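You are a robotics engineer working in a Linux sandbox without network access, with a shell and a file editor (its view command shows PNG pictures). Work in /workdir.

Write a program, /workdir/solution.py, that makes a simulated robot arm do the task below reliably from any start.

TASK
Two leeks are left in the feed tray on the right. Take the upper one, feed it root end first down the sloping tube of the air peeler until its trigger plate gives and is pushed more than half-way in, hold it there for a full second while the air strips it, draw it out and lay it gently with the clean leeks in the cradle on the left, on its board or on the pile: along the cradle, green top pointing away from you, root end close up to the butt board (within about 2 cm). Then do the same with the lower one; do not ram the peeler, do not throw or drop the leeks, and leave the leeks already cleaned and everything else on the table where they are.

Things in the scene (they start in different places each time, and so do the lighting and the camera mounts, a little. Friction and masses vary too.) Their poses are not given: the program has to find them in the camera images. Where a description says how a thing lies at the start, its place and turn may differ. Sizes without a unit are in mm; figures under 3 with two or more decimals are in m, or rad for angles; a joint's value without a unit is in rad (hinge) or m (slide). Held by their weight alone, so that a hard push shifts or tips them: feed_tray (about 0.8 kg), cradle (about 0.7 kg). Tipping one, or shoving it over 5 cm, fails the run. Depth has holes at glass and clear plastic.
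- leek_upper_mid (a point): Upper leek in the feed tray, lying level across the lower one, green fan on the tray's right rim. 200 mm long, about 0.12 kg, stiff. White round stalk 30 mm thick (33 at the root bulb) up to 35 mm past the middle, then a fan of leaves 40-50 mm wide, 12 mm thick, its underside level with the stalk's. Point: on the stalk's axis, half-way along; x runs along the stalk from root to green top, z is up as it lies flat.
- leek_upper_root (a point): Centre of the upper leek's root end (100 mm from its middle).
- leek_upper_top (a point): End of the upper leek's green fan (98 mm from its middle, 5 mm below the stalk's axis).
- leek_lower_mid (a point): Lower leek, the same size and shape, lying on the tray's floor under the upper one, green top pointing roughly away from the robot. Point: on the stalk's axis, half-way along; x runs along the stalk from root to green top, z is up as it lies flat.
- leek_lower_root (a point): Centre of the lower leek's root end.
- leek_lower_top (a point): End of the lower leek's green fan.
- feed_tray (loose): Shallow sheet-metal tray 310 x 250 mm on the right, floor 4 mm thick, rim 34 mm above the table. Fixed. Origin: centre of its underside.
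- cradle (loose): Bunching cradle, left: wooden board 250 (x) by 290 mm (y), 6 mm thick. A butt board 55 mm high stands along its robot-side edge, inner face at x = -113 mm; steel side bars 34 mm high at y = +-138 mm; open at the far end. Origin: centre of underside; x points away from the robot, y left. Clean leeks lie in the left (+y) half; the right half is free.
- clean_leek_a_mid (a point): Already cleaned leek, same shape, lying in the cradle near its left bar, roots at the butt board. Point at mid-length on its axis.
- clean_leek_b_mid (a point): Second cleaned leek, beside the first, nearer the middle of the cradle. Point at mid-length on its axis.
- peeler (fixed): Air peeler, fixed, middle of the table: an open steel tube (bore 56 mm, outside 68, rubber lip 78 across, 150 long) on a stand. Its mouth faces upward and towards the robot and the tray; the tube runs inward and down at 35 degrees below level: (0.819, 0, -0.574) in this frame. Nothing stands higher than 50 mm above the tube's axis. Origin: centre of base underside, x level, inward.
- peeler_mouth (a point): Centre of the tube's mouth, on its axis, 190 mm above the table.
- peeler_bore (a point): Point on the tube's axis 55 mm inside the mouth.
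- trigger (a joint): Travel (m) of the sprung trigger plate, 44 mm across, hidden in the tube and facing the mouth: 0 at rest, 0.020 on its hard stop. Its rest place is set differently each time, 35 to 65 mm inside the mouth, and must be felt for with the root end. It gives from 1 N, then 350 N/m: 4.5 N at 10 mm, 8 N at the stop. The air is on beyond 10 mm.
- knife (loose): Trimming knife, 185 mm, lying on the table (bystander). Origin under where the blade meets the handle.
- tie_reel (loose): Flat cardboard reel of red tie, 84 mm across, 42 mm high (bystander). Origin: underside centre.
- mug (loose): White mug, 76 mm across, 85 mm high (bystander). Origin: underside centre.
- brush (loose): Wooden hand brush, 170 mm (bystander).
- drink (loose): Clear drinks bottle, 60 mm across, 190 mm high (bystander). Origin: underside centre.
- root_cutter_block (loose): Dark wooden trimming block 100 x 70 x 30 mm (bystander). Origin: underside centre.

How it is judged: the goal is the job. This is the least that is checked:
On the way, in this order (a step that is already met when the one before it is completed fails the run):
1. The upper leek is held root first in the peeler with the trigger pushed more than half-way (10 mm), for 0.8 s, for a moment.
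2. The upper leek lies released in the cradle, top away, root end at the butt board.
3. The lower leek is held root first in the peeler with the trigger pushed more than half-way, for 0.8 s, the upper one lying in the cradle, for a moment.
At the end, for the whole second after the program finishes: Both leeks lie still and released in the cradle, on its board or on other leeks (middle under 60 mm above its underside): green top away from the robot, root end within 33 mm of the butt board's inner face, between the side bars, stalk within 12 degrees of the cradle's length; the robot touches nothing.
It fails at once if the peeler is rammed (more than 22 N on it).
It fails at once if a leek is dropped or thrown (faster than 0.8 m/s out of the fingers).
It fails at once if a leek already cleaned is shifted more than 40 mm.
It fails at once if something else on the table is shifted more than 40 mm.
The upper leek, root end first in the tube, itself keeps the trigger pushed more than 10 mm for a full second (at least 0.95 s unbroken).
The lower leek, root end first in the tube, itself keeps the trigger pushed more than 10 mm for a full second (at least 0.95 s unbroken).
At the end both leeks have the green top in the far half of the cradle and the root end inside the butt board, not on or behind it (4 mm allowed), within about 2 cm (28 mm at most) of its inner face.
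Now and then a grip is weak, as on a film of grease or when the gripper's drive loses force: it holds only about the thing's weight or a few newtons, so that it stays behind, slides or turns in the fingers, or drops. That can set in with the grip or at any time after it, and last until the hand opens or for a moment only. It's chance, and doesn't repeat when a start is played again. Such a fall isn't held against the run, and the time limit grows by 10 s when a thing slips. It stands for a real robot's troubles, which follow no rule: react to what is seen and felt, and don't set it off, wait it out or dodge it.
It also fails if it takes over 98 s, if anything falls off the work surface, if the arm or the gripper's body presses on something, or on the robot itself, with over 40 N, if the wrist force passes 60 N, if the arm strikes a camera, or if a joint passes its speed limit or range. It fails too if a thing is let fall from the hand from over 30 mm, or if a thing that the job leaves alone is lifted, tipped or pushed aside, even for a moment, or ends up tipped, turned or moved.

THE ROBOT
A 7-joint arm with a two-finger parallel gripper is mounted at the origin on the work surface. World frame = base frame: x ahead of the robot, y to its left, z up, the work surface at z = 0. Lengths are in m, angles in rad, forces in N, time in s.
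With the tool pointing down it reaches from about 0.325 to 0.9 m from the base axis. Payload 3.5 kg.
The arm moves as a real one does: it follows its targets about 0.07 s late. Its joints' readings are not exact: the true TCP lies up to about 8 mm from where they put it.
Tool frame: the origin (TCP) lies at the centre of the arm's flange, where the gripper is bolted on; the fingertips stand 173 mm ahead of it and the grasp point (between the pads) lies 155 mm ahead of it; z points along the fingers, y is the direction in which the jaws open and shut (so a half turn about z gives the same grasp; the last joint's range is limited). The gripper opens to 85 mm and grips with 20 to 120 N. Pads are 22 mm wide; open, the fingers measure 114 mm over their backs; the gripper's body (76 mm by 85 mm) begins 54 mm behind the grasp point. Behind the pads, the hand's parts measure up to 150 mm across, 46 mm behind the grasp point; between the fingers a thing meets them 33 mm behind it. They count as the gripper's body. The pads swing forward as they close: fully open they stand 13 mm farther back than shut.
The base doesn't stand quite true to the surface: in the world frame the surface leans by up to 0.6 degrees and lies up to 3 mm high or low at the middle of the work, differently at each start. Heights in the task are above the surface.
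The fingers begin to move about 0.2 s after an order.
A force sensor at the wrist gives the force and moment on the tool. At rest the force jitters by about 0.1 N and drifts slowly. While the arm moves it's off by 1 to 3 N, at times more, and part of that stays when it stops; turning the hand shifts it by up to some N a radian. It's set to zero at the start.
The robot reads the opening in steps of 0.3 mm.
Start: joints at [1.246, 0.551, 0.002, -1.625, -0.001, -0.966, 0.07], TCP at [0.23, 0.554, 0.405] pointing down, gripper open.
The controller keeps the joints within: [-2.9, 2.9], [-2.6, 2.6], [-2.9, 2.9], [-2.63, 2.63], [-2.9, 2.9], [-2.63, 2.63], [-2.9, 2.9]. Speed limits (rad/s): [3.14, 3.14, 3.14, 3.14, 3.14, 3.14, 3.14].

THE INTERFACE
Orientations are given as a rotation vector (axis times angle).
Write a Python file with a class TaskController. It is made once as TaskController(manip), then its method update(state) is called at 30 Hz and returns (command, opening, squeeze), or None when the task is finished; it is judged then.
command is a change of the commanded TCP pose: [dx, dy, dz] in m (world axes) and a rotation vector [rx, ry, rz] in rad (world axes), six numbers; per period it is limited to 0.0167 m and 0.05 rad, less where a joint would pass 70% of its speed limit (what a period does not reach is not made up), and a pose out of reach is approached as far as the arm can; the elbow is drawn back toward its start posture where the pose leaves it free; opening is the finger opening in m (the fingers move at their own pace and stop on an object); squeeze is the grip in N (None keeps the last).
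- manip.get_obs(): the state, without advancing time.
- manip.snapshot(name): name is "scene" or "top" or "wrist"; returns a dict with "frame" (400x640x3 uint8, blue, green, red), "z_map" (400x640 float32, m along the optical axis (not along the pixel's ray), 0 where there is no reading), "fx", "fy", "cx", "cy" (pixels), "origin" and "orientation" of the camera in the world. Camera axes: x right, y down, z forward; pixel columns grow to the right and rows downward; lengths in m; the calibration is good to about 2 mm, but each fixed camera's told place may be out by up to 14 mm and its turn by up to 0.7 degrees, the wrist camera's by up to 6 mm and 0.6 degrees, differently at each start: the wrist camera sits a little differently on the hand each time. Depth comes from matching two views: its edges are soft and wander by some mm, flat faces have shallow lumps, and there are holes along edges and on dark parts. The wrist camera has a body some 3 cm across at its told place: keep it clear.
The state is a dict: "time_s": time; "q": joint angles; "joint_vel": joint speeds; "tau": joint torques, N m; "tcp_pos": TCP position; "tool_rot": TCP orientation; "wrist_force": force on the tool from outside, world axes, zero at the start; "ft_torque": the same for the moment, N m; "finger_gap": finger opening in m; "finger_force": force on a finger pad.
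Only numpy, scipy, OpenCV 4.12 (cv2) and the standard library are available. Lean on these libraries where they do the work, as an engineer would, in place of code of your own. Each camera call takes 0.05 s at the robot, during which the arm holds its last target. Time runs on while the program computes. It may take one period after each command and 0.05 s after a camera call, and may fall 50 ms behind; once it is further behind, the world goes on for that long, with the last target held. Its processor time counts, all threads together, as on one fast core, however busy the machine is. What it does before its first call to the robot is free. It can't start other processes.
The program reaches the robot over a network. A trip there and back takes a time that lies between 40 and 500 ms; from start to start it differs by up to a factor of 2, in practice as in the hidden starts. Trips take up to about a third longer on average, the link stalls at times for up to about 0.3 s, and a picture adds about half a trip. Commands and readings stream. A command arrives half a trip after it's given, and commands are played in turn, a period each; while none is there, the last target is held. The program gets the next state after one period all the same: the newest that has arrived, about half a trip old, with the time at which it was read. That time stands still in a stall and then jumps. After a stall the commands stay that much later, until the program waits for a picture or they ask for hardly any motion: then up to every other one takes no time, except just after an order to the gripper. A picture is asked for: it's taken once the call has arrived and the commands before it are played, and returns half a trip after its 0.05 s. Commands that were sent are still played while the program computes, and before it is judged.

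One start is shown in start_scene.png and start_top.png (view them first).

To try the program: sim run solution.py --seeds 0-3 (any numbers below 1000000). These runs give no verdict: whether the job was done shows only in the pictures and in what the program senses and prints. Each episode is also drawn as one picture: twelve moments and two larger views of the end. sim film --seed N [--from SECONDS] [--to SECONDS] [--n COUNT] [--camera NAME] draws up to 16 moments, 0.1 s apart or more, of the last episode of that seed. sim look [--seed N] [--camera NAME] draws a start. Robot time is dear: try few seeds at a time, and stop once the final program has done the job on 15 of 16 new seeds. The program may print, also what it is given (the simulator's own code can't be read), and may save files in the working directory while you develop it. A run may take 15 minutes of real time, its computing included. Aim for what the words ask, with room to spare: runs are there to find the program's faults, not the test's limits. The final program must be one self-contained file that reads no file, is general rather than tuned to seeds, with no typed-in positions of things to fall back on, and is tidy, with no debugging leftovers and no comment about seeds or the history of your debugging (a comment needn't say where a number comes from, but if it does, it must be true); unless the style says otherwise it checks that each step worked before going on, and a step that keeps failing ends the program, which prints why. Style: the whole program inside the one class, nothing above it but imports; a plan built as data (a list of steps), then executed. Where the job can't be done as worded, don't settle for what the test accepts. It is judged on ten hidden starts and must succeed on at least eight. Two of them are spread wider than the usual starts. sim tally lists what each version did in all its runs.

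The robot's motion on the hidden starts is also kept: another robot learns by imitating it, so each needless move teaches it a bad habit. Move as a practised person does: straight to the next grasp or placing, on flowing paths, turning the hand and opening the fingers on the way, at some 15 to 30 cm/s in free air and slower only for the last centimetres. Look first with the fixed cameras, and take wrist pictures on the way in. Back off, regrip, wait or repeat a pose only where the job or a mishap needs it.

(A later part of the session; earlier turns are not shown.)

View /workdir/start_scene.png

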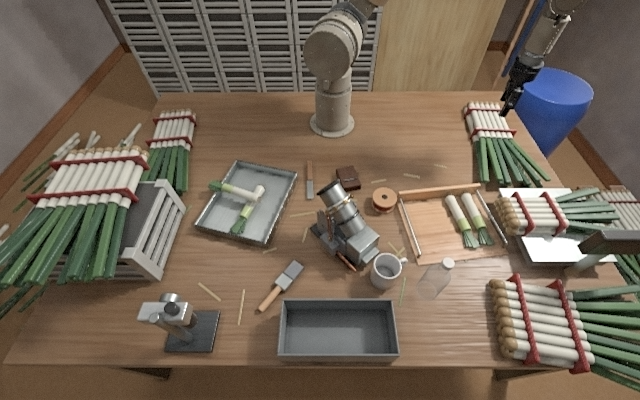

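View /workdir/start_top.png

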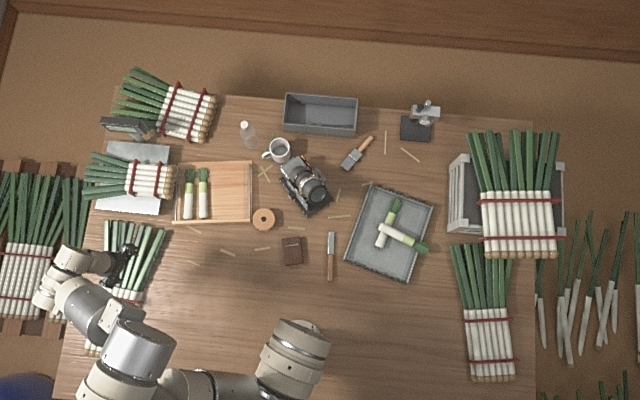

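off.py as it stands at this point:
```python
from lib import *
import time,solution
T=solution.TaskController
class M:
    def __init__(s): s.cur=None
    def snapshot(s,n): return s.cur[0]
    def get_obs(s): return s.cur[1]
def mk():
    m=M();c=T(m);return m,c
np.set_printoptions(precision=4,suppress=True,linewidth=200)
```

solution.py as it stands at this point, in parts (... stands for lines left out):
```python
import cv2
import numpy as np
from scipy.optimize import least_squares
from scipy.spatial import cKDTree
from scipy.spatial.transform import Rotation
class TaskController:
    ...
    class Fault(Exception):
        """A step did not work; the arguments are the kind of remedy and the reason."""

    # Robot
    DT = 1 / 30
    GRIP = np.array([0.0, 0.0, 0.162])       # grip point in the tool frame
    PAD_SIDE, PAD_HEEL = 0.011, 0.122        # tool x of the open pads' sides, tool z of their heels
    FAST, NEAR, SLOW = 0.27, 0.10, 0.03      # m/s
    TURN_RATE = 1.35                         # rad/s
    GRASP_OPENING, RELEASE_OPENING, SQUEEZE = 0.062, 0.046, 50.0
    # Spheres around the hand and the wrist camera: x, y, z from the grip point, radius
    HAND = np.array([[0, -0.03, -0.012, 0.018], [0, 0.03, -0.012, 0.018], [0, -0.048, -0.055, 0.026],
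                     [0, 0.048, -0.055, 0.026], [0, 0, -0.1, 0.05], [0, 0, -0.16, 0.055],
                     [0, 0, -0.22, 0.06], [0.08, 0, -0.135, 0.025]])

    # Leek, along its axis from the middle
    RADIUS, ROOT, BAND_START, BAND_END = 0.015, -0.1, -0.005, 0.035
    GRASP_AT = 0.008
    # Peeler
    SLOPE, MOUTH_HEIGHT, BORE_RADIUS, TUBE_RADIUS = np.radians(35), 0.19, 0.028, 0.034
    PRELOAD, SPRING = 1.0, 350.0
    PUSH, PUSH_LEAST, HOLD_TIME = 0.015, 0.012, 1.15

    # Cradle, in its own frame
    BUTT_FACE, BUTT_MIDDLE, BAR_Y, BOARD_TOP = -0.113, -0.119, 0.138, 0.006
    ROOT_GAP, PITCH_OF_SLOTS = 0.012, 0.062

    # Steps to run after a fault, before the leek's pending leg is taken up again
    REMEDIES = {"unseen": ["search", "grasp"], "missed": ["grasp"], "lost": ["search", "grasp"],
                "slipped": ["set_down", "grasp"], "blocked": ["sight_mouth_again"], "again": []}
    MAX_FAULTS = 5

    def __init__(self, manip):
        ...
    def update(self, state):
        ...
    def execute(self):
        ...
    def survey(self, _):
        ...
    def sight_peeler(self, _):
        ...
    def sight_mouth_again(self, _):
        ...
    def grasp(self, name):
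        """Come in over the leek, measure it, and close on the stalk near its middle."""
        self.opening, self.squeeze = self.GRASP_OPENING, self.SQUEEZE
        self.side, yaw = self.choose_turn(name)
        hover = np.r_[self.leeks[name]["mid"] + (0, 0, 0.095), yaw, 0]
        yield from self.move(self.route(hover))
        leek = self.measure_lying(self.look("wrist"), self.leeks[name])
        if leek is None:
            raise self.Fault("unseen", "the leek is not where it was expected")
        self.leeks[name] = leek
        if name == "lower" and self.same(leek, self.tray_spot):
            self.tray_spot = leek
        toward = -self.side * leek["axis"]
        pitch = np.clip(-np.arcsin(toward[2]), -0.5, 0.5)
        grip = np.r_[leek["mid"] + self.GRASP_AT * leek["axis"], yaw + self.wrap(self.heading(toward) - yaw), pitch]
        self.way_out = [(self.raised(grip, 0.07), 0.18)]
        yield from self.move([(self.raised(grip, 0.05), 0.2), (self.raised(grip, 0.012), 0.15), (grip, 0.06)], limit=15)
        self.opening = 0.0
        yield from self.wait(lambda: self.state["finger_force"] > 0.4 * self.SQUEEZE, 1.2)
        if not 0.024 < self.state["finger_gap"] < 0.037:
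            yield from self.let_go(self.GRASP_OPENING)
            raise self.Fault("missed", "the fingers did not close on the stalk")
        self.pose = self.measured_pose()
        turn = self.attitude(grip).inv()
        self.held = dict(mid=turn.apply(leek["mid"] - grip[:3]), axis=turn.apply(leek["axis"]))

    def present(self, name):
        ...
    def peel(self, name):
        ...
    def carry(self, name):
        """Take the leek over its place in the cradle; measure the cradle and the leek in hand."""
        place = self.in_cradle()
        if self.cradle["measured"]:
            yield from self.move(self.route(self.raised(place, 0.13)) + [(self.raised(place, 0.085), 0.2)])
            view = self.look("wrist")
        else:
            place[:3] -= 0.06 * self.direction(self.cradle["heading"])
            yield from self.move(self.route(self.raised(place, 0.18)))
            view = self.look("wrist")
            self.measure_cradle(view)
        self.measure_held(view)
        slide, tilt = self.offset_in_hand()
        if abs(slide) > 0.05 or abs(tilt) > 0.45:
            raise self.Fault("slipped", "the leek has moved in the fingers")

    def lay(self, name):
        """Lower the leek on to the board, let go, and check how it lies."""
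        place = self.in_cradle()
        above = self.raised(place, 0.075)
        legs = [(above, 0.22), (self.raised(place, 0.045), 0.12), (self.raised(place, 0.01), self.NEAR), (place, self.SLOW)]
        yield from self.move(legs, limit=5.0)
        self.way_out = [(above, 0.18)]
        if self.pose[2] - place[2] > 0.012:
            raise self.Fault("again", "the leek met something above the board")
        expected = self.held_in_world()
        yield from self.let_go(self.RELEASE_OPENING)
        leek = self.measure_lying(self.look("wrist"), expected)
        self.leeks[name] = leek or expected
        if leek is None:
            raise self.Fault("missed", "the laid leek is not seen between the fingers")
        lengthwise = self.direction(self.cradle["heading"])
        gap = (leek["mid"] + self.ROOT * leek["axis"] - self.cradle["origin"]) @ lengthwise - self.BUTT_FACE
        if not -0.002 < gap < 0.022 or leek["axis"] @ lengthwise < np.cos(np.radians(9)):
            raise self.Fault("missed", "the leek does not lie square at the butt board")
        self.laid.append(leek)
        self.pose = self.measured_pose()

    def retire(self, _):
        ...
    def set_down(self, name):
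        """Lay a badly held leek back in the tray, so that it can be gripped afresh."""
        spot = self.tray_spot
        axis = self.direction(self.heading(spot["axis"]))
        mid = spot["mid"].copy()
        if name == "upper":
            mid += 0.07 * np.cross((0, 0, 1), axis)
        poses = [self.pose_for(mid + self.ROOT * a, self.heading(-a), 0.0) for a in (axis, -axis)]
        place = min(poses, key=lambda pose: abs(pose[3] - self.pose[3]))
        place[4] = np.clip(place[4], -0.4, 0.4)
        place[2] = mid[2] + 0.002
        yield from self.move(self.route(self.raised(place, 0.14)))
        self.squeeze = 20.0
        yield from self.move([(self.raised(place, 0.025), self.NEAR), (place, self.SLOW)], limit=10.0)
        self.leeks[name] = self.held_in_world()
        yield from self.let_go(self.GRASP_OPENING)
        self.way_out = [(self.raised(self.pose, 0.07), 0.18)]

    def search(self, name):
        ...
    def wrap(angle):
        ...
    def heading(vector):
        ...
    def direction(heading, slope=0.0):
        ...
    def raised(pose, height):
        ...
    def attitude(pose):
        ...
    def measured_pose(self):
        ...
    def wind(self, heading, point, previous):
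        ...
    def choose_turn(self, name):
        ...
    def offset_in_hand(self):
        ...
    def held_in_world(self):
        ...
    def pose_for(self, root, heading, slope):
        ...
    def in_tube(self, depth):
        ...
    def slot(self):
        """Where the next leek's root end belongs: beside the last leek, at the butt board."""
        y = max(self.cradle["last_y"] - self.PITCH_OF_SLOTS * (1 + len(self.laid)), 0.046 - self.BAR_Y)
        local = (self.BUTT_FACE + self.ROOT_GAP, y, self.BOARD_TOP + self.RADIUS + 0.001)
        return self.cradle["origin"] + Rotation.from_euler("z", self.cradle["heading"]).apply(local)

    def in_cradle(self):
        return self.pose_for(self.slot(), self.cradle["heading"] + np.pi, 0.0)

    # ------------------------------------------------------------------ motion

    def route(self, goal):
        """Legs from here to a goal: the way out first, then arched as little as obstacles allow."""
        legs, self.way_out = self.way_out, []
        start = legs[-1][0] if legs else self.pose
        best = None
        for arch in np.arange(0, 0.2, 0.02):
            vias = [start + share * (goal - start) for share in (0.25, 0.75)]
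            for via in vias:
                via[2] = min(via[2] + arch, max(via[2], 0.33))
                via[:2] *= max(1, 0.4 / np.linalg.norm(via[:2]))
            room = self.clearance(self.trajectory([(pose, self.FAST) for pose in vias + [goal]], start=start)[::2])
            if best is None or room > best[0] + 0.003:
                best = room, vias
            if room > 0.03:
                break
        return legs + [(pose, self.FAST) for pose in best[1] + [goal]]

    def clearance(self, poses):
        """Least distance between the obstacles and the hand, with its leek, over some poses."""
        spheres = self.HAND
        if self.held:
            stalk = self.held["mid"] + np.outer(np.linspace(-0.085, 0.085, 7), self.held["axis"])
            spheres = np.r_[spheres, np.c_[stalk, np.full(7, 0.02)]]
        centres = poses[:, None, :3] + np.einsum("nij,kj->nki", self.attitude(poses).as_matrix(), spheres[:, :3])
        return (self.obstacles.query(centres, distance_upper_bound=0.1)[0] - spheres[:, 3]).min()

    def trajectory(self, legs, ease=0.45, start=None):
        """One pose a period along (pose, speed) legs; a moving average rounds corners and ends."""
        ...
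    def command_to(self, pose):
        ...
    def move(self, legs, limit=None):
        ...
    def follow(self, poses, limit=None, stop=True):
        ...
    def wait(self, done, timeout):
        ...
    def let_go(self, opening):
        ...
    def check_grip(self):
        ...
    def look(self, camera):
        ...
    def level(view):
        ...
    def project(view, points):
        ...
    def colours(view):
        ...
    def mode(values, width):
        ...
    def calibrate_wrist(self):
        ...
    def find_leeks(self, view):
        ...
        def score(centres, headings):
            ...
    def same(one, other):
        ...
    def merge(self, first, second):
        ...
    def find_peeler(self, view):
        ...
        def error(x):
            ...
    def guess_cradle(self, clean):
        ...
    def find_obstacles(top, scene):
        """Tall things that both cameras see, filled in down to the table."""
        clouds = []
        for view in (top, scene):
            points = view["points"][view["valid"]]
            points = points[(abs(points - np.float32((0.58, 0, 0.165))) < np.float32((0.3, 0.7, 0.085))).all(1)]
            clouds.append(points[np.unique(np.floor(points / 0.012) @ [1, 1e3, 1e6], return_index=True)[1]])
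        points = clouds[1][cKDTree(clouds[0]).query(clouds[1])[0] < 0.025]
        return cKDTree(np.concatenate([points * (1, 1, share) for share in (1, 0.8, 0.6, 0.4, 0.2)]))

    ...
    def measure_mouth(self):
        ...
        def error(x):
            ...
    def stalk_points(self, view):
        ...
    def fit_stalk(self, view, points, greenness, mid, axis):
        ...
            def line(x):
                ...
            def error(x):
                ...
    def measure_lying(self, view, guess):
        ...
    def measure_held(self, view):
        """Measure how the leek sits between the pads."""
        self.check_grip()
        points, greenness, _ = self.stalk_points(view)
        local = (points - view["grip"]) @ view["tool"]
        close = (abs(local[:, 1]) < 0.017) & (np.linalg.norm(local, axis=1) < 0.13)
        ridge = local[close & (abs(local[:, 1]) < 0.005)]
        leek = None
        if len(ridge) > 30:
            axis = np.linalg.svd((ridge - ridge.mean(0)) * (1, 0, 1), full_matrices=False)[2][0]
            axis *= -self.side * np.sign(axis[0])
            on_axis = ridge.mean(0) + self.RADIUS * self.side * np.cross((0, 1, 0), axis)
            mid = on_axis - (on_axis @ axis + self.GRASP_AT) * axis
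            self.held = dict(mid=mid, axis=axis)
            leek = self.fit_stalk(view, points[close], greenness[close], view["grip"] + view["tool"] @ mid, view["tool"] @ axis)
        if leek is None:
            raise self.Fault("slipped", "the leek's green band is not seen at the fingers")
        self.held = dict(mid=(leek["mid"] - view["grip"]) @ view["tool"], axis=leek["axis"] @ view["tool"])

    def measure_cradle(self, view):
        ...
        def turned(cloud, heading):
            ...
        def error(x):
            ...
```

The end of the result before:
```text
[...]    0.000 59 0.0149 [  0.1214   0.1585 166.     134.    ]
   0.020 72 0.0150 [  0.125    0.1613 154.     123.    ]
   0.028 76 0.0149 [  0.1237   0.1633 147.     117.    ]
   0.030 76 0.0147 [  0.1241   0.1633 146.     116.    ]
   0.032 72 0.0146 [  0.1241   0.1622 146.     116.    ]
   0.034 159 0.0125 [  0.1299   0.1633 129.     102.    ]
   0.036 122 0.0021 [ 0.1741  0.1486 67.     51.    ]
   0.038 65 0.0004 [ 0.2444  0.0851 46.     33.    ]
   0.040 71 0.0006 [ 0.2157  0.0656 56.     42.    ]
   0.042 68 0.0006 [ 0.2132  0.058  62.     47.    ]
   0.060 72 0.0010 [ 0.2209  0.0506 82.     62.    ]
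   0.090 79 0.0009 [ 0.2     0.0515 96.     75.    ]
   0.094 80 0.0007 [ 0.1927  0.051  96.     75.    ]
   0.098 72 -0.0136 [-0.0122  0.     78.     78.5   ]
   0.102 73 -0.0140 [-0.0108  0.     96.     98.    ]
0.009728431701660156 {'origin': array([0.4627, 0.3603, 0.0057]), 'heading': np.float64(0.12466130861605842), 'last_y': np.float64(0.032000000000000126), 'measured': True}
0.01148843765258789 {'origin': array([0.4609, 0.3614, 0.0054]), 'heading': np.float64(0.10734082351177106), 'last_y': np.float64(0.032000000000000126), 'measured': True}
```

```bash
cd /workdir; python3 - <<'E'
s=open('solution.py').read()
s=s.replace('''        pitch = np.clip(-np.arcsin(toward[2]), -0.5, 0.5)
''','''        pitch = np.clip(-np.arcsin(toward[2]), -0.5, 0.5) * (abs(toward[2]) > 0.07)
''')
s=s.replace('''        self.held = dict(mid=(leek["mid"] - view["grip"]) @ view["tool"], axis=leek["axis"] @ view["tool"])
''','''        self.held = self.between_pads(leek, view["grip"], view["tool"])

    @staticmethod
    def between_pads(leek, grip, tool):
        """A leek in the tool frame; the pads centre it and square it up."""
        axis = leek["axis"] @ tool * (1, 0, 1)
        return dict(mid=(leek["mid"] - grip) @ tool * (1, 0, 1), axis=axis / np.linalg.norm(axis))
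''')
s=s.replace('''        turn = self.attitude(grip).inv()
        self.held = dict(mid=turn.apply(leek["mid"] - grip[:3]), axis=turn.apply(leek["axis"]))
''','''        self.held = self.between_pads(leek, self.pose[:3], self.attitude(self.pose).as_matrix())
''')
open('solution.py','w').write(s)
E
cat > devtail.py <<'E'


_Base = TaskController
class TaskController(_Base):
    def __init__(self, manip):
        import os
        self.rec = dict(shots=[], log=[]); self.tag = ''
        outer = self
        class P:
            def snapshot(s, n):
                w = manip.snapshot(n); outer.rec['shots'].append((outer.tag, n, w, manip.get_obs())); return w
            def get_obs(s): return manip.get_obs()
        super().__init__(P())
        np.set_printoptions(precision=4, suppress=True, linewidth=200)
        for name in 'survey sight_peeler sight_mouth_again grasp present peel carry lay retire set_down search'.split():
            def w(leek, f=getattr(self, name), name=name):
                self.tag = name + ' ' + str(leek)
                t = self.state['time_s']
                try:
                    yield from f(leek)
                finally:
                    x = ''
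                    if self.held and name in ('grasp','present','carry'):
                        a, b = self.offset_in_hand(); x = 'side %d slide %.1f tilt %.1f dz %.1f gap %.1f ff %.0f' % (self.side, a*1e3, np.degrees(b), self.held['mid'][2]*1e3, self.state['finger_gap']*1e3, self.state['finger_force'])
                    if name == 'lay':
                        l = self.leeks[leek]; R = Rotation.from_euler('z', -self.cradle['heading'])
                        x = 'root %s ang %.1f last_y %.3f' % ((1e3*(R.apply(l['mid']-.1*l['axis']-self.cradle['origin'])+(.113,0,0))).round(1), np.degrees(self.heading(R.apply(l['axis']))), self.cradle['last_y'])
                    if name == 'peel':
                        L = [e for e in self.rec['log'] if e[2] == self.tag and e[0]['time_s'] >= t]
                        d = self.direction(self.peeler['heading'], self.SLOPE); o = self.in_tube(0.)[:3] if self.held else 0
                        s = np.array([(e[0]['tcp_pos']+Rotation.from_rotvec(e[0]['tool_rot']).apply(self.GRIP)-o)@d for e in L]); F = np.array([e[0]['wrist_force'] for e in L])
                        if (s > .01).any():
                            F = F-np.median(F[(s > .01) & (s < .028)], 0); f_ = -F@d
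                            x = 'depth %.1f push %.1f..%.1f max %.1f lat %.1f' % (s[-1]*1e3, f_[-25:].min(), f_[-25:].max(), f_.max(), np.linalg.norm(F+f_[:,None]*d, axis=1)[s>0].max())
                    if x or name in ('retire','set_down','search'): print('%5.1f %s %s' % (self.state['time_s'], self.tag, x))
            setattr(self, name, w)
    def update(self, state):
        import pickle, os, traceback
        try: r = super().update(state)
        except Exception: traceback.print_exc(); print(traceback.format_exc()); r = None
        self.rec['log'].append((state, self.pose, self.tag))
        if r is None:
            self.rec['peeler'] = getattr(self, 'peeler', None)
            n = len(os.listdir('data')); fn = 'data/r%03d_%d.pkl' % (n, os.getpid())
            pickle.dump(self.rec, open(fn, 'wb')); print(fn)
        return r
E
cat > go.sh <<'E'
cat solution.py devtail.py > dev.py; sim run dev.py --seeds $1
E
bash go.sh 1-2
```

```text
seed 1: ran (39.44 s, 0.16 s of it while the program computed)
  peaks (forces smoothed over 0.04 s; joint_speed as a share of its limit): {'wrist_N': 5.71, 'joint_speed': 0.54}
  printed:
      6.9 grasp upper side 1 slide -0.6 tilt -0.0 dz 0.0 gap 29.0 ff 28
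      9.7 present upper side 1 slide 0.0 tilt -0.2 dz 0.1 gap 28.3 ff 49
     13.3 peel upper depth 55.1 push 6.4..6.6 max 6.6 lat 1.1
     16.7 carry upper side 1 slide 0.0 tilt -0.2 dz 0.3 gap 28.3 ff 49
     19.1 lay upper root [ 12.5 -29.7  22.1] ang -0.3 last_y 0.032
     24.3 grasp lower side -1 slide 0.0 tilt 1.2 dz -0.2 gap 29.0 ff 30
     27.9 present lower side -1 slide -1.1 tilt -3.1 dz 1.9 gap 28.3 ff 51
     31.5 peel lower depth 53.8 push 5.9..6.1 max 6.1 lat 1.2
     35.2 carry lower side -1 slide -1.2 tilt -2.9 dz 1.9 gap 28.3 ff 51
     37.1 lay lower root [ 11.8 -92.   24.1] ang 0.2 last_y 0.032
     38.1 retire None 
    Both leeks are peeled and lie in the cradle.
    data/r012_4560.pkl
seed 2: ran (39.68 s, 0.15 s of it while the program computed)
  peaks (forces smoothed over 0.04 s; joint_speed as a share of its limit): {'wrist_N': 5.85, 'joint_speed': 0.52}
  printed:
      7.4 grasp upper side 1 slide 1.0 tilt 0.4 dz 0.4 gap 28.3 ff 49
      9.6 present upper side 1 slide 1.5 tilt 0.3 dz 1.0 gap 28.3 ff 49
     13.2 peel upper depth 51.2 push 6.0..6.3 max 6.3 lat 0.8
     16.3 carry upper side 1 slide 1.0 tilt 0.3 dz 1.0 gap 28.3 ff 49
     19.2 lay upper root [ 11.2 -30.6  19.7] ang 0.4 last_y 0.032
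     24.7 grasp lower side -1 slide 0.5 tilt 0.6 dz 0.5 gap 28.3 ff 49
     27.9 present lower side -1 slide -0.9 tilt 0.5 dz 1.0 gap 28.3 ff 50
     31.5 peel lower depth 50.7 push 5.9..6.3 max 6.3 lat 1.0
     35.1 carry lower side -1 slide -1.5 tilt 0.6 dz 1.0 gap 28.3 ff 50
     37.1 lay lower root [ 12.  -91.3  19.7] ang 0.1 last_y 0.032
     38.1 retire None 
    Both leeks are peeled and lie in the cradle.
    data/r013_4562.pkl
seed 1 drawn, picture: /workdir/pics/film_14_1.png
seed 2 drawn, picture: /workdir/pics/film_14_2.png
2 run
```

```bash
cd /workdir; cat > show.py <<'E'
from off import *
import sys
r=pickle.load(open(glob.glob('data/%s*'%sys.argv[1])[0],'rb'));sheet(r,'s0.png');im=cv2.imread('s0.png');cv2.imwrite('s0.png',cv2.resize(im,None,fx=.7,fy=.7,interpolation=cv2.INTER_AREA))
L=r['log']
if len(sys.argv)>2: L=[e for e in L if float(sys.argv[2])<e[0]['time_s']<float(sys.argv[3])]
t=np.array([e[0]['time_s'] for e in L]);g=np.array([e[0]['tcp_pos']+Ro.from_rotvec(e[0]['tool_rot']).apply(T.GRIP) for e in L]);P=np.array([e[1][:3] for e in L])
plot([('F',t,[e[0]['wrist_force'] for e in L]),('M',t,[e[0]['ft_torque'] for e in L]),('pos',t,g),('speed',t,np.r_[0,np.linalg.norm(np.diff(P,axis=0),axis=1)*30]),('gap,ff',t,[(e[0]['finger_gap']*1e3,e[0]['finger_force']) for e in L]),('q',t,[e[0]['q'] for e in L]),('err',t,np.clip(g-P,-.008,.008))],'a.png')
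E
python3 show.py r012
```

View /workdir/s0.png

View /workdir/a.png

View /workdir/pics/film_14_1.png

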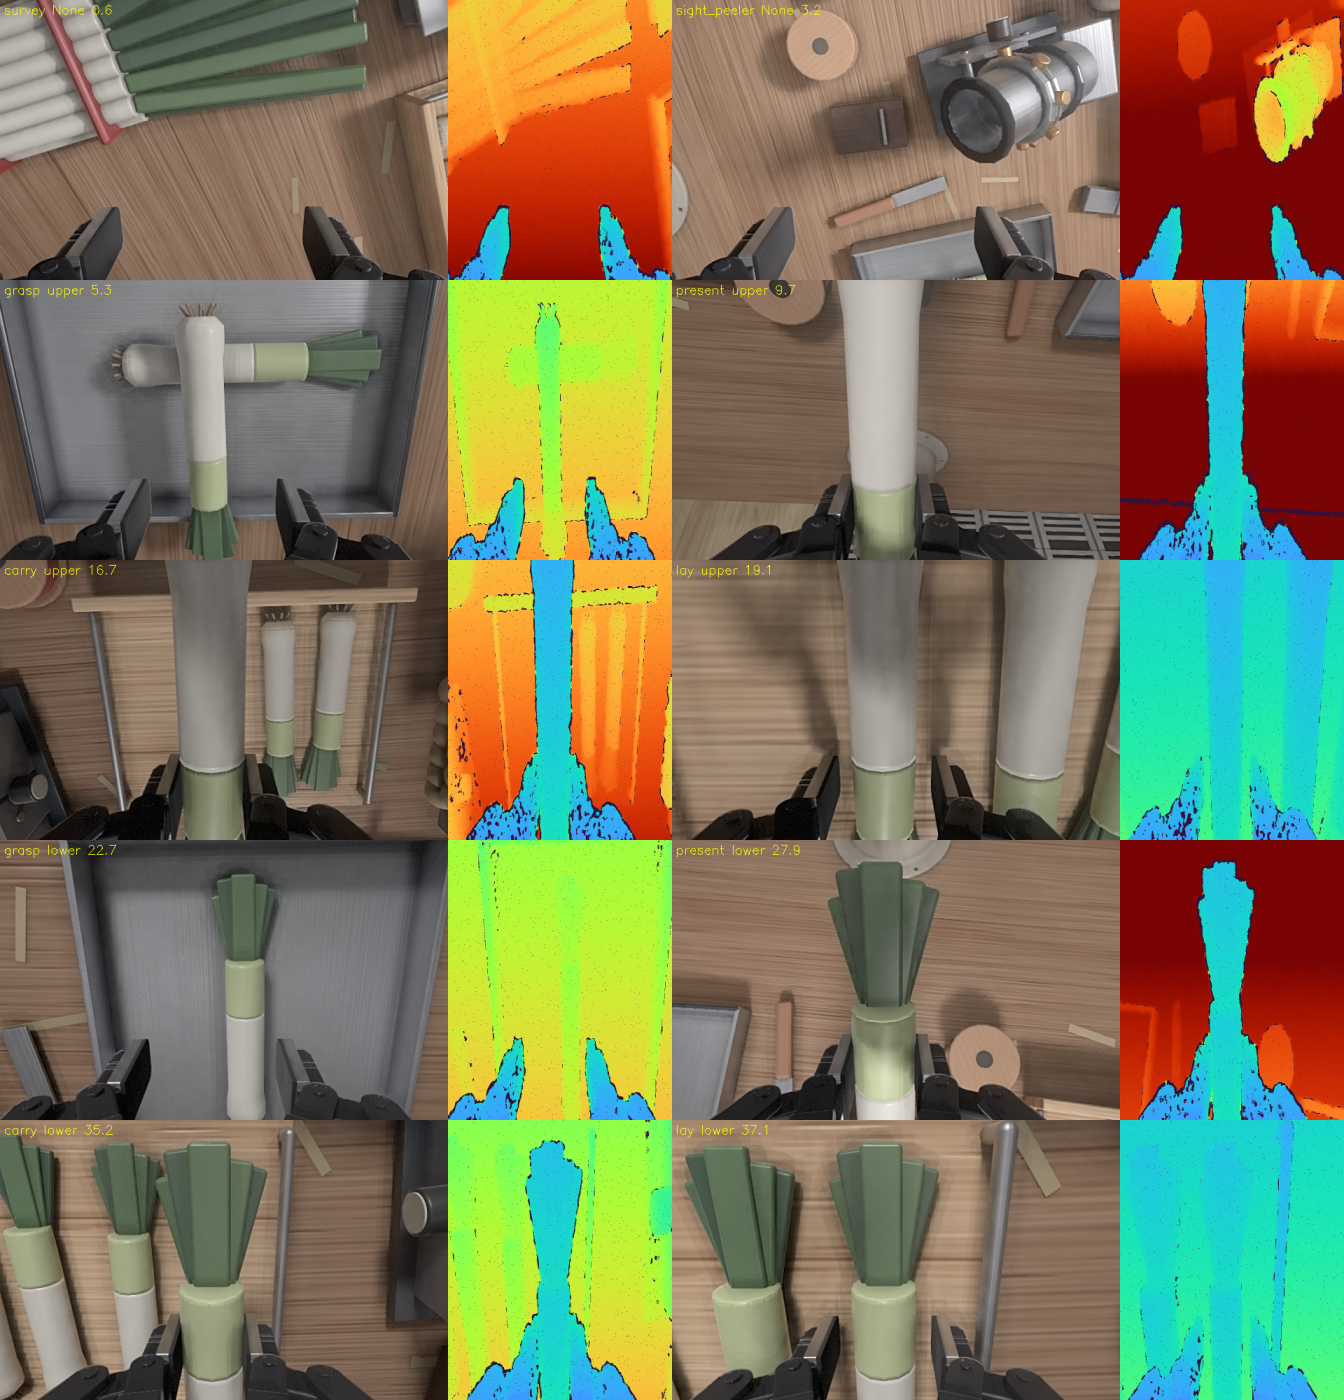

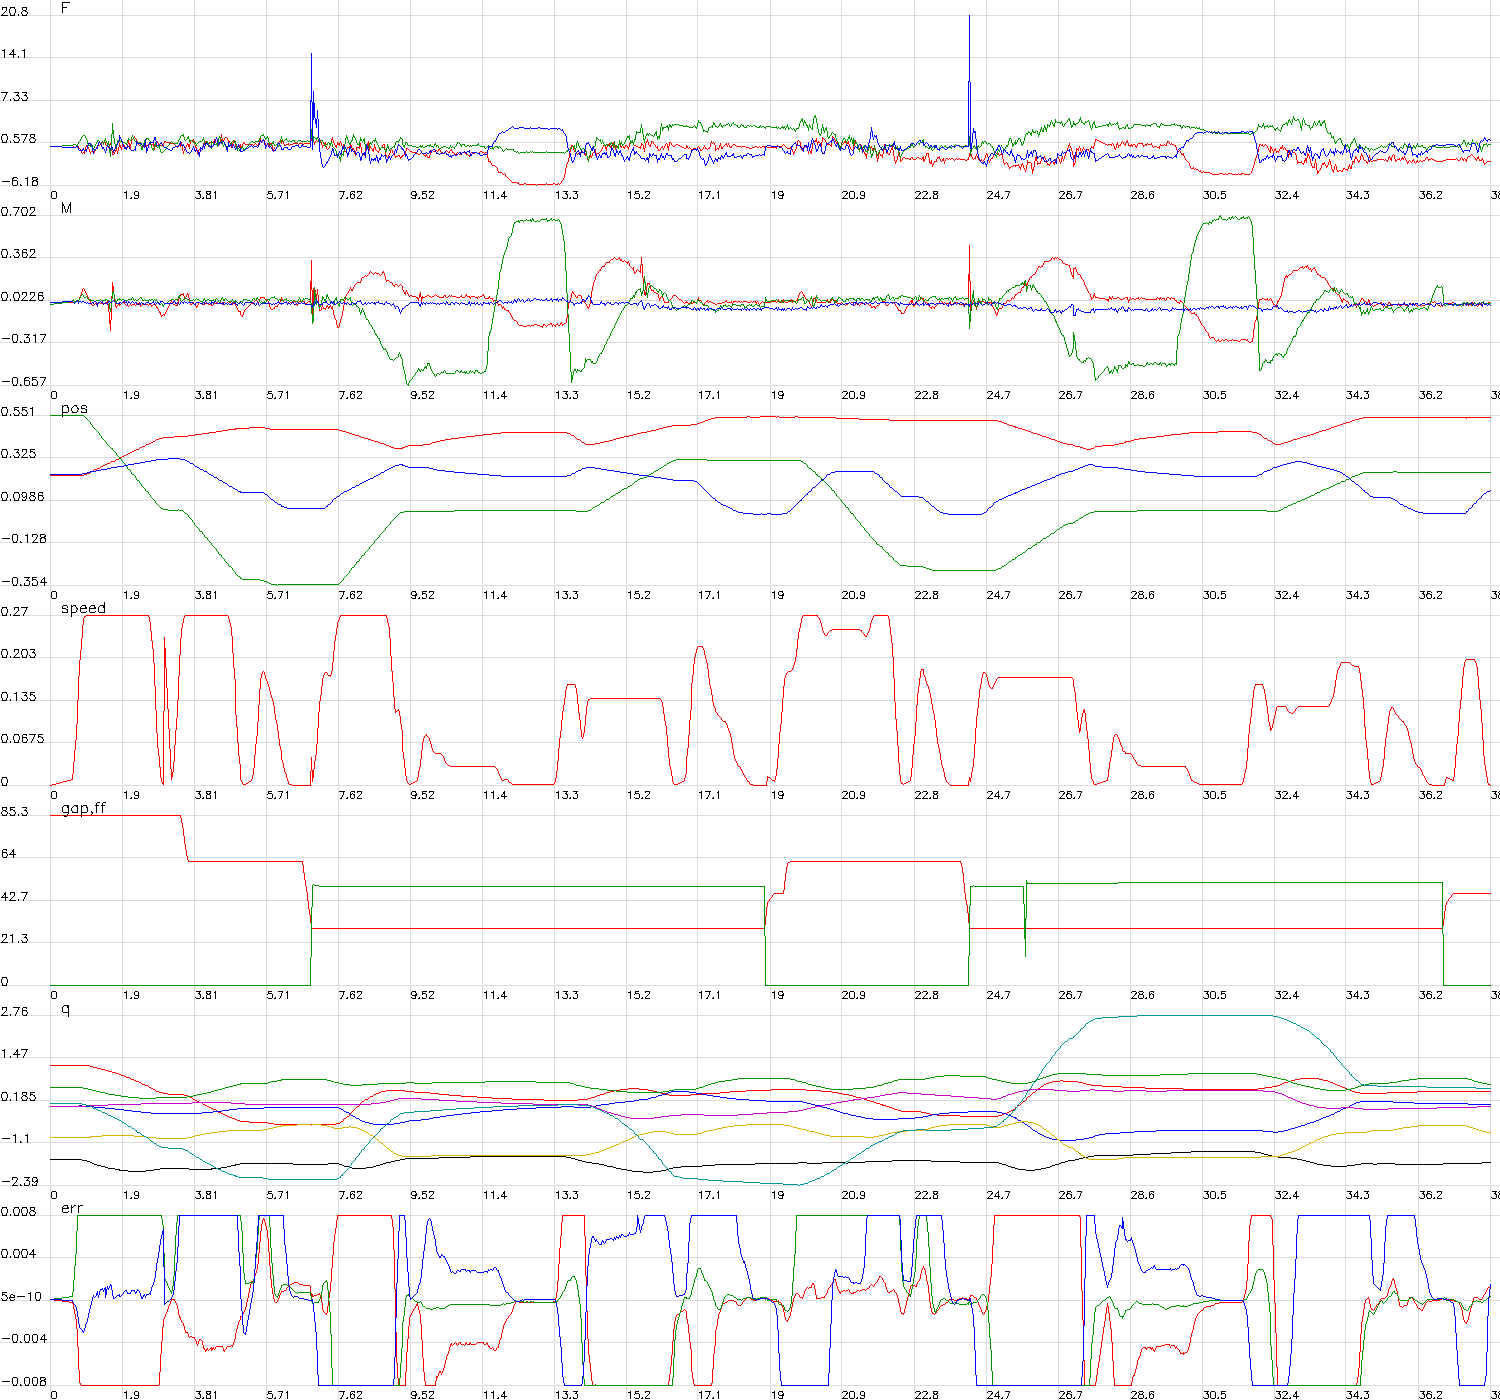

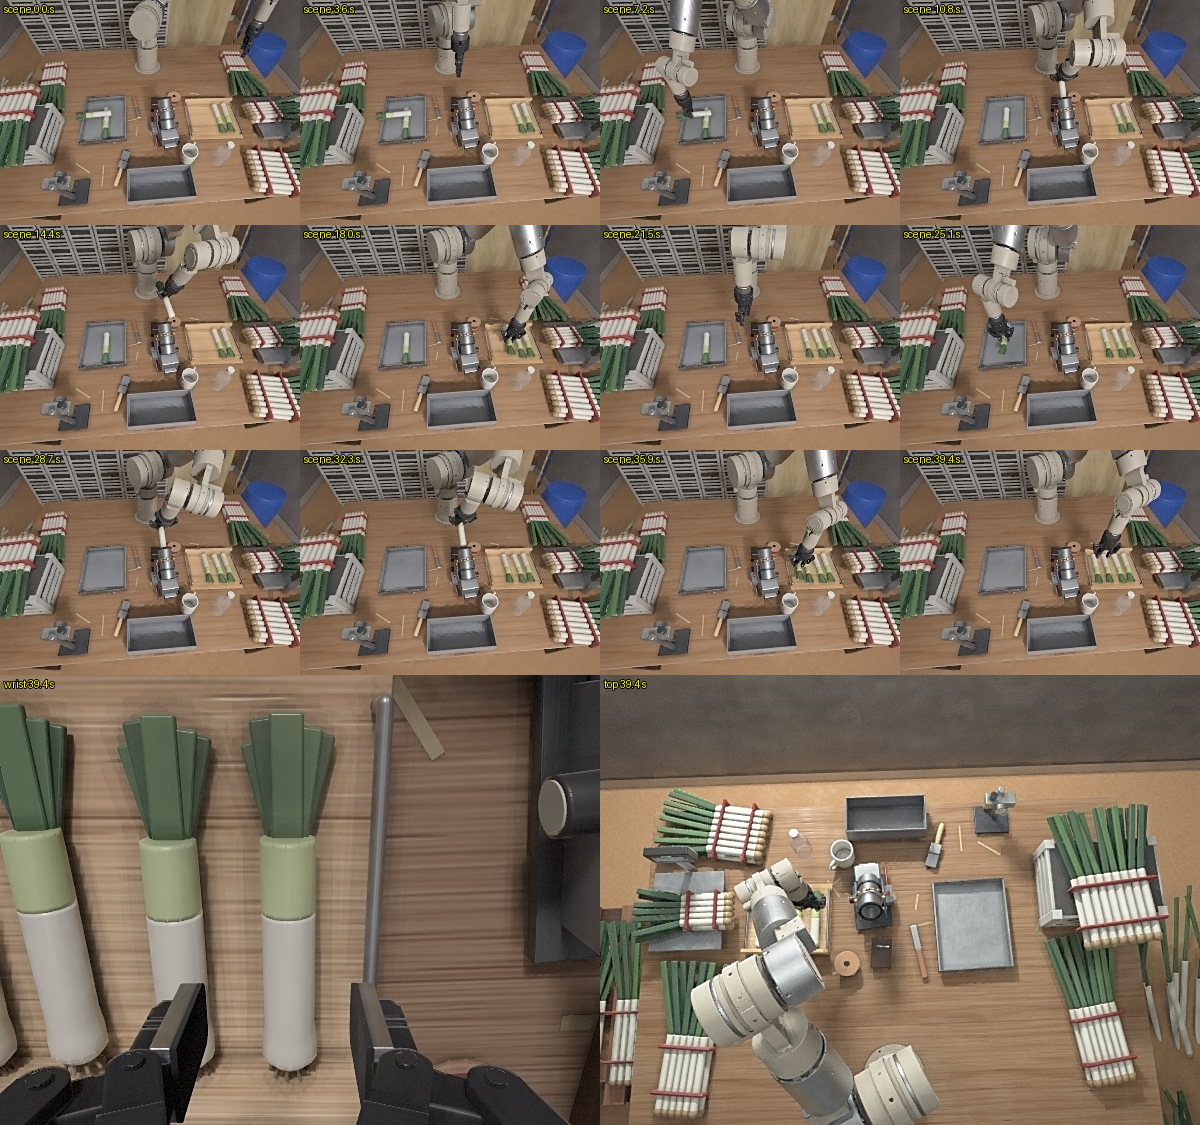

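```bash
cd /workdir; cat > ed.py <<'E'
def edit(pairs,f='solution.py'):
    s=open(f).read()
    for a,b in pairs:
        assert s.count(a)==1,(s.count(a),a)
        s=s.replace(a,b)
    open(f,'w').write(s)
def method(name,new,f='solution.py'):
    import re
    s=open(f).read()
    m=re.search(r'    def %s\(.*?(?=\n\n    (def |@|# ---)|\Z)'%name,s,re.S)
    open(f,'w').write(s[:m.start()]+new.strip('\n')+('\n' if m.end()==len(s) else '')+s[m.end():])
E
python3 - <<'E'
from ed import *
edit([('TURN_RATE = 1.35 ','TURN_RATE = 1.45 '),
('GRASP_OPENING, RELEASE_OPENING, SQUEEZE = 0.062, 0.046, 50.0','OPENING, SQUEEZE = 0.048, 50.0'),
('ROOT_GAP, PITCH_OF_SLOTS = 0.012, 0.062','ROOT_GAP = 0.012\n    SLOTS = 0.062, 0.118                     # distances from the last clean leek'),
('self.PITCH_OF_SLOTS * (1 + len(self.laid))','self.SLOTS[len(self.laid)]'),
('''self.route(self.raised(place, 0.13)) + [(self.raised(place, 0.085), 0.2)]''','self.route(self.raised(place, 0.12))'),
('(0.58, 0, 0.165))) < np.float32((0.3, 0.7, 0.085))','(0.58, 0, 0.16))) < np.float32((0.3, 0.7, 0.09))'),
])
s=open('solution.py').read()
s=s.replace('let_go(self.GRASP_OPENING)','let_go()').replace('let_go(self.RELEASE_OPENING)','let_go()').replace('GRASP_OPENING','OPENING')
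open('solution.py','w').write(s)
method('let_go','''
    def let_go(self):
        self.held, self.opening = None, self.OPENING
        yield from self.wait(lambda: self.state["finger_gap"] > self.OPENING - 0.01, 1.5)
''')
method('route','''
    def route(self, goal):
        """Legs from here to a goal: the way out first, then bowed as little as obstacles allow."""
        legs, self.way_out = self.way_out, []
        start = legs[-1][0] if legs else self.pose
        shares = np.linspace(0, 1, 7)[1:, None]
        straight = start + shares * (goal - start)
        bow = np.sin(np.pi * shares[:, 0]) ** 0.8
        reach = np.linalg.norm(straight[:, :2], axis=1)
        wanted = min(0.03, self.clearance(np.array([start, goal])) - 0.003)
        best = None
        for size in np.arange(0, 0.25, 0.025):
            for up, inward in ((1, 0), (0.7, 0.7)):
                vias = straight.copy()
                vias[:, 2] += up * size * bow
                vias[:, :2] *= (np.maximum(reach - inward * size * bow, np.minimum(0.39, reach + bow)) / reach)[:, None]
                room = self.clearance(self.trajectory([(pose, self.FAST) for pose in vias], start=start)[::3])
                if best is None or room > best[0] + 0.003 or room > wanted:
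                    best = room, vias
                if room > wanted:
                    return legs + [(pose, self.FAST) for pose in vias]
        return legs + [(pose, self.FAST) for pose in best[1]]
''')
edit([('bow = np.sin(np.pi * shares[:, 0]) ** 0.8','bow = 4 * (shares * (1 - shares))[:, 0]'),(' or room > wanted:\n                    best',':\n                    best')])
E
bash go.sh 10-17
```

```text
seed 10: ran (39.23 s, 0.14 s of it while the program computed)
  peaks (forces smoothed over 0.04 s; joint_speed as a share of its limit): {'wrist_N': 6.72, 'joint_speed': 0.58}
  printed:
      7.5 grasp upper side 1 slide 0.1 tilt 0.6 dz -0.5 gap 28.3 ff 49
      9.7 present upper side 1 slide -0.5 tilt 0.4 dz -0.5 gap 28.3 ff 49
     13.8 peel upper depth 67.5 push 5.9..6.1 max 6.1 lat 1.5
     16.8 carry upper side 1 slide -0.5 tilt 0.3 dz -0.5 gap 28.3 ff 49
     19.4 lay upper root [ 12.1 -26.1  21.8] ang 0.2 last_y 0.036
     24.1 grasp lower side -1 slide -0.0 tilt 0.7 dz 0.1 gap 28.6 ff 37
     27.4 present lower side -1 slide -0.5 tilt 1.1 dz -0.0 gap 28.3 ff 49
     31.6 peel lower depth 67.3 push 6.1..6.3 max 6.3 lat 0.8
     34.6 carry lower side -1 slide -0.9 tilt 0.8 dz 0.1 gap 28.3 ff 49
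     36.8 lay lower root [ 12.  -82.4  23.1] ang 0.5 last_y 0.036
     37.8 retire None 
    Both leeks are peeled and lie in the cradle.
    data/r016_6866.pkl
seed 11: ran (38.37 s, 0.15 s of it while the program computed)
  peaks (forces smoothed over 0.04 s; joint_speed as a share of its limit): {'wrist_N': 5.91, 'joint_speed': 0.57}
  printed:
      7.2 grasp upper side 1 slide 0.3 tilt -0.2 dz -0.0 gap 28.3 ff 49
      9.6 present upper side 1 slide 0.5 tilt -0.3 dz 0.0 gap 28.3 ff 49
     13.2 peel upper depth 53.2 push 6.0..6.2 max 6.2 lat 1.4
     16.4 carry upper side 1 slide 0.5 tilt -0.4 dz 0.1 gap 28.3 ff 49
     19.0 lay upper root [ 11.5 -25.8  20.5] ang 0.2 last_y 0.036
     24.3 grasp lower side -1 slide 0.6 tilt 0.5 dz 0.5 gap 28.3 ff 49
     27.2 present lower side -1 slide -1.4 tilt 0.4 dz 0.1 gap 28.3 ff 49
     30.8 peel lower depth 53.3 push 6.0..6.3 max 6.3 lat 1.2
     33.8 carry lower side -1 slide -1.9 tilt 0.4 dz 0.1 gap 28.3 ff 49
     36.0 lay lower root [ 11.4 -80.6  22.2] ang -0.5 last_y 0.036
     37.0 retire None 
    Both leeks are peeled and lie in the cradle.
    data/r017_6863.pkl
seed 12: ran (38.54 s, 0.15 s of it while the program computed)
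  peaks (forces smoothed over 0.04 s; joint_speed as a share of its limit): {'wrist_N': 5.63, 'joint_speed': 0.57}
  printed:
      7.2 grasp upper side 1 slide 0.8 tilt -0.4 dz 0.4 gap 28.3 ff 50
      9.7 present upper side 1 slide 2.0 tilt -0.5 dz 0.6 gap 28.3 ff 49
     13.5 peel upper depth 61.5 push 5.9..6.2 max 6.2 lat 0.9
     16.4 carry upper side 1 slide 1.5 tilt -0.6 dz 0.6 gap 28.3 ff 49
     18.9 lay upper root [ 12.2 -25.5  20.7] ang 0.1 last_y 0.036
     24.2 grasp lower side -1 slide 0.4 tilt 0.4 dz 0.5 gap 28.3 ff 49
     26.9 present lower side -1 slide -0.9 tilt 0.3 dz 0.2 gap 28.3 ff 49
     30.8 peel lower depth 61.2 push 5.8..6.1 max 6.1 lat 1.2
     33.8 carry lower side -1 slide -1.3 tilt 0.2 dz 0.2 gap 28.3 ff 49
     36.0 lay lower root [ 11.8 -81.8  22.3] ang 0.2 last_y 0.036
     37.0 retire None 
    Both leeks are peeled and lie in the cradle.
    data/r014_6865.pkl
seed 13: ran (39.32 s, 0.13 s of it while the program computed)
  peaks (forces smoothed over 0.04 s; joint_speed as a share of its limit): {'wrist_N': 5.62, 'joint_speed': 0.57}
  printed:
      7.2 grasp upper side 1 slide 0.7 tilt 0.6 dz 0.5 gap 28.3 ff 49
      9.8 present upper side 1 slide 0.0 tilt 0.4 dz 0.7 gap 28.3 ff 49
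     13.5 peel upper depth 58.0 push 6.1..6.3 max 6.3 lat 0.7
     16.7 carry upper side 1 slide -0.5 tilt 0.3 dz 0.7 gap 28.3 ff 49
     19.4 lay upper root [ 11.7 -26.3  21.5] ang 0.4 last_y 0.036
     24.6 grasp lower side -1 slide 0.3 tilt 0.6 dz 0.5 gap 28.3 ff 49
     28.0 present lower side -1 slide -0.3 tilt 0.6 dz 0.8 gap 28.3 ff 50
     31.7 peel lower depth 57.2 push 6.1..6.4 max 6.5 lat 0.9
     34.7 carry lower side -1 slide -0.8 tilt 0.4 dz 0.9 gap 28.3 ff 50
     36.9 lay lower root [ 11.7 -81.9  21.1] ang 0.3 last_y 0.036
     37.9 retire None 
    Both leeks are peeled and lie in the cradle.
    data/r015_6864.pkl
seed 14: ran (40.31 s, 0.14 s of it while the program computed)
  peaks (forces smoothed over 0.04 s; joint_speed as a share of its limit): {'wrist_N': 5.63, 'joint_speed': 0.6}
  printed:
      7.5 grasp upper side 1 slide 0.6 tilt 0.2 dz -0.5 gap 28.6 ff 37
      9.9 present upper side 1 slide -0.0 tilt 0.2 dz -0.4 gap 28.3 ff 49
     14.0 peel upper depth 68.0 push 6.1..6.3 max 6.3 lat 1.0
     17.3 carry upper side 1 slide -0.0 tilt 0.0 dz -0.5 gap 28.3 ff 49
     19.9 lay upper root [ 12.2 -24.7  20.7] ang -0.5 last_y 0.036
     25.3 grasp lower side -1 slide 0.4 tilt 0.1 dz 0.4 gap 28.3 ff 49
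     28.3 present lower side -1 slide -0.4 tilt 0.3 dz 0.2 gap 28.3 ff 49
     32.4 peel lower depth 67.5 push 5.8..6.0 max 6.0 lat 0.7
     35.6 carry lower side -1 slide -0.3 tilt 0.3 dz 0.3 gap 28.3 ff 49
     37.9 lay lower root [ 11.9 -81.4  21.4] ang 0.2 last_y 0.036
     38.9 retire None 
    Both leeks are peeled and lie in the cradle.
    data/r018_9162.pkl
seed 15: ran (39.98 s, 0.16 s of it while the program computed)
  peaks (forces smoothed over 0.04 s; joint_speed as a share of its limit): {'wrist_N': 6.35, 'joint_speed': 0.59}
  printed:
      7.3 grasp upper side 1 slide 0.4 tilt 0.1 dz 0.7 gap 28.3 ff 49
     10.0 present upper side 1 slide 1.0 tilt -0.0 dz 1.5 gap 28.3 ff 49
     13.9 peel upper depth 58.1 push 5.9..6.3 max 6.3 lat 1.3
     17.2 carry upper side 1 slide 1.0 tilt -0.1 dz 1.5 gap 28.3 ff 49
     19.7 lay upper root [ 11.7 -24.8  18.2] ang -0.4 last_y 0.036
     24.6 grasp lower side -1 slide 0.4 tilt 1.0 dz 0.3 gap 28.3 ff 49
     27.9 present lower side -1 slide -1.3 tilt 1.1 dz 0.9 gap 28.3 ff 50
     31.6 peel lower depth 59.2 push 6.0..6.3 max 6.3 lat 0.8
     35.0 carry lower side -1 slide -1.8 tilt 1.0 dz 0.9 gap 28.3 ff 50
     37.6 lay lower root [ 11.8 -81.8  20.5] ang 0.3 last_y 0.036
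     38.6 retire None 
    Both leeks are peeled and lie in the cradle.
    data/r020_9230.pkl
seed 16: ran (40.06 s, 0.16 s of it while the program computed)
  peaks (forces smoothed over 0.04 s; joint_speed as a share of its limit): {'wrist_N': 5.86, 'joint_speed': 0.6}
  printed:
      7.5 grasp upper side 1 slide 0.7 tilt -0.3 dz 0.9 gap 28.3 ff 50
      9.9 present upper side 1 slide 1.0 tilt -0.4 dz 1.0 gap 28.3 ff 49
     14.1 peel upper depth 69.4 push 6.1..6.4 max 6.4 lat 1.0
     17.3 carry upper side 1 slide 1.0 tilt -0.3 dz 1.0 gap 28.3 ff 49
     19.9 lay upper root [ 12.5 -26.   21.6] ang 0.2 last_y 0.036
     24.7 grasp lower side -1 slide 0.0 tilt 1.0 dz 0.2 gap 28.3 ff 50
     27.9 present lower side -1 slide -1.4 tilt 0.9 dz 0.2 gap 28.3 ff 50
     32.0 peel lower depth 68.2 push 5.8..6.1 max 6.1 lat 0.8
     35.3 carry lower side -1 slide -1.3 tilt 0.9 dz 0.2 gap 28.3 ff 50
     37.5 lay lower root [ 12.2 -82.1  23.3] ang 0.2 last_y 0.036
     38.5 retire None 
    Both leeks are peeled and lie in the cradle.
    data/r019_9255.pkl
seed 17: ran (39.89 s, 0.13 s of it while the program computed)
  peaks (forces smoothed over 0.04 s; joint_speed as a share of its limit): {'wrist_N': 7.26, 'joint_speed': 0.61}
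  printed:
      7.1 grasp upper side 1 slide 1.3 tilt 0.7 dz -0.0 gap 28.3 ff 49
      9.7 present upper side 1 slide -1.0 tilt 0.2 dz 6.1 gap 28.0 ff 52
     13.8 peel upper depth 70.2 push 6.0..6.3 max 6.3 lat 1.2
     16.9 carry upper side 1 slide -0.5 tilt 0.2 dz 6.2 gap 28.0 ff 52
     19.4 lay upper root [ 11.6 -24.7  18.1] ang -0.3 last_y 0.036
     24.3 grasp lower side -1 slide 0.3 tilt 0.3 dz 0.5 gap 28.3 ff 49
     27.7 present lower side -1 slide -1.2 tilt 0.3 dz 1.7 gap 28.3 ff 50
     32.0 peel lower depth 69.7 push 6.1..6.4 max 6.4 lat 0.9
     35.3 carry lower side -1 slide -0.3 tilt 0.3 dz 1.7 gap 28.3 ff 50
     37.5 lay lower root [ 11.9 -80.3  18.5] ang -0.3 last_y 0.036
     38.5 retire None 
    Both leeks are peeled and lie in the cradle.
    data/r021_9304.pkl
seed 10 drawn, picture: /workdir/pics/film_22_10.png
seed 11 drawn, picture: /workdir/pics/film_22_11.png
seed 12 drawn, picture: /workdir/pics/film_22_12.png
seed 13 drawn, picture: /workdir/pics/film_22_13.png
seed 14 drawn, picture: /workdir/pics/film_22_14.png
seed 15 drawn, picture: /workdir/pics/film_22_15.png
seed 16 drawn, picture: /workdir/pics/film_22_16.png
seed 17 drawn, picture: /workdir/pics/film_22_17.png
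8 run
```

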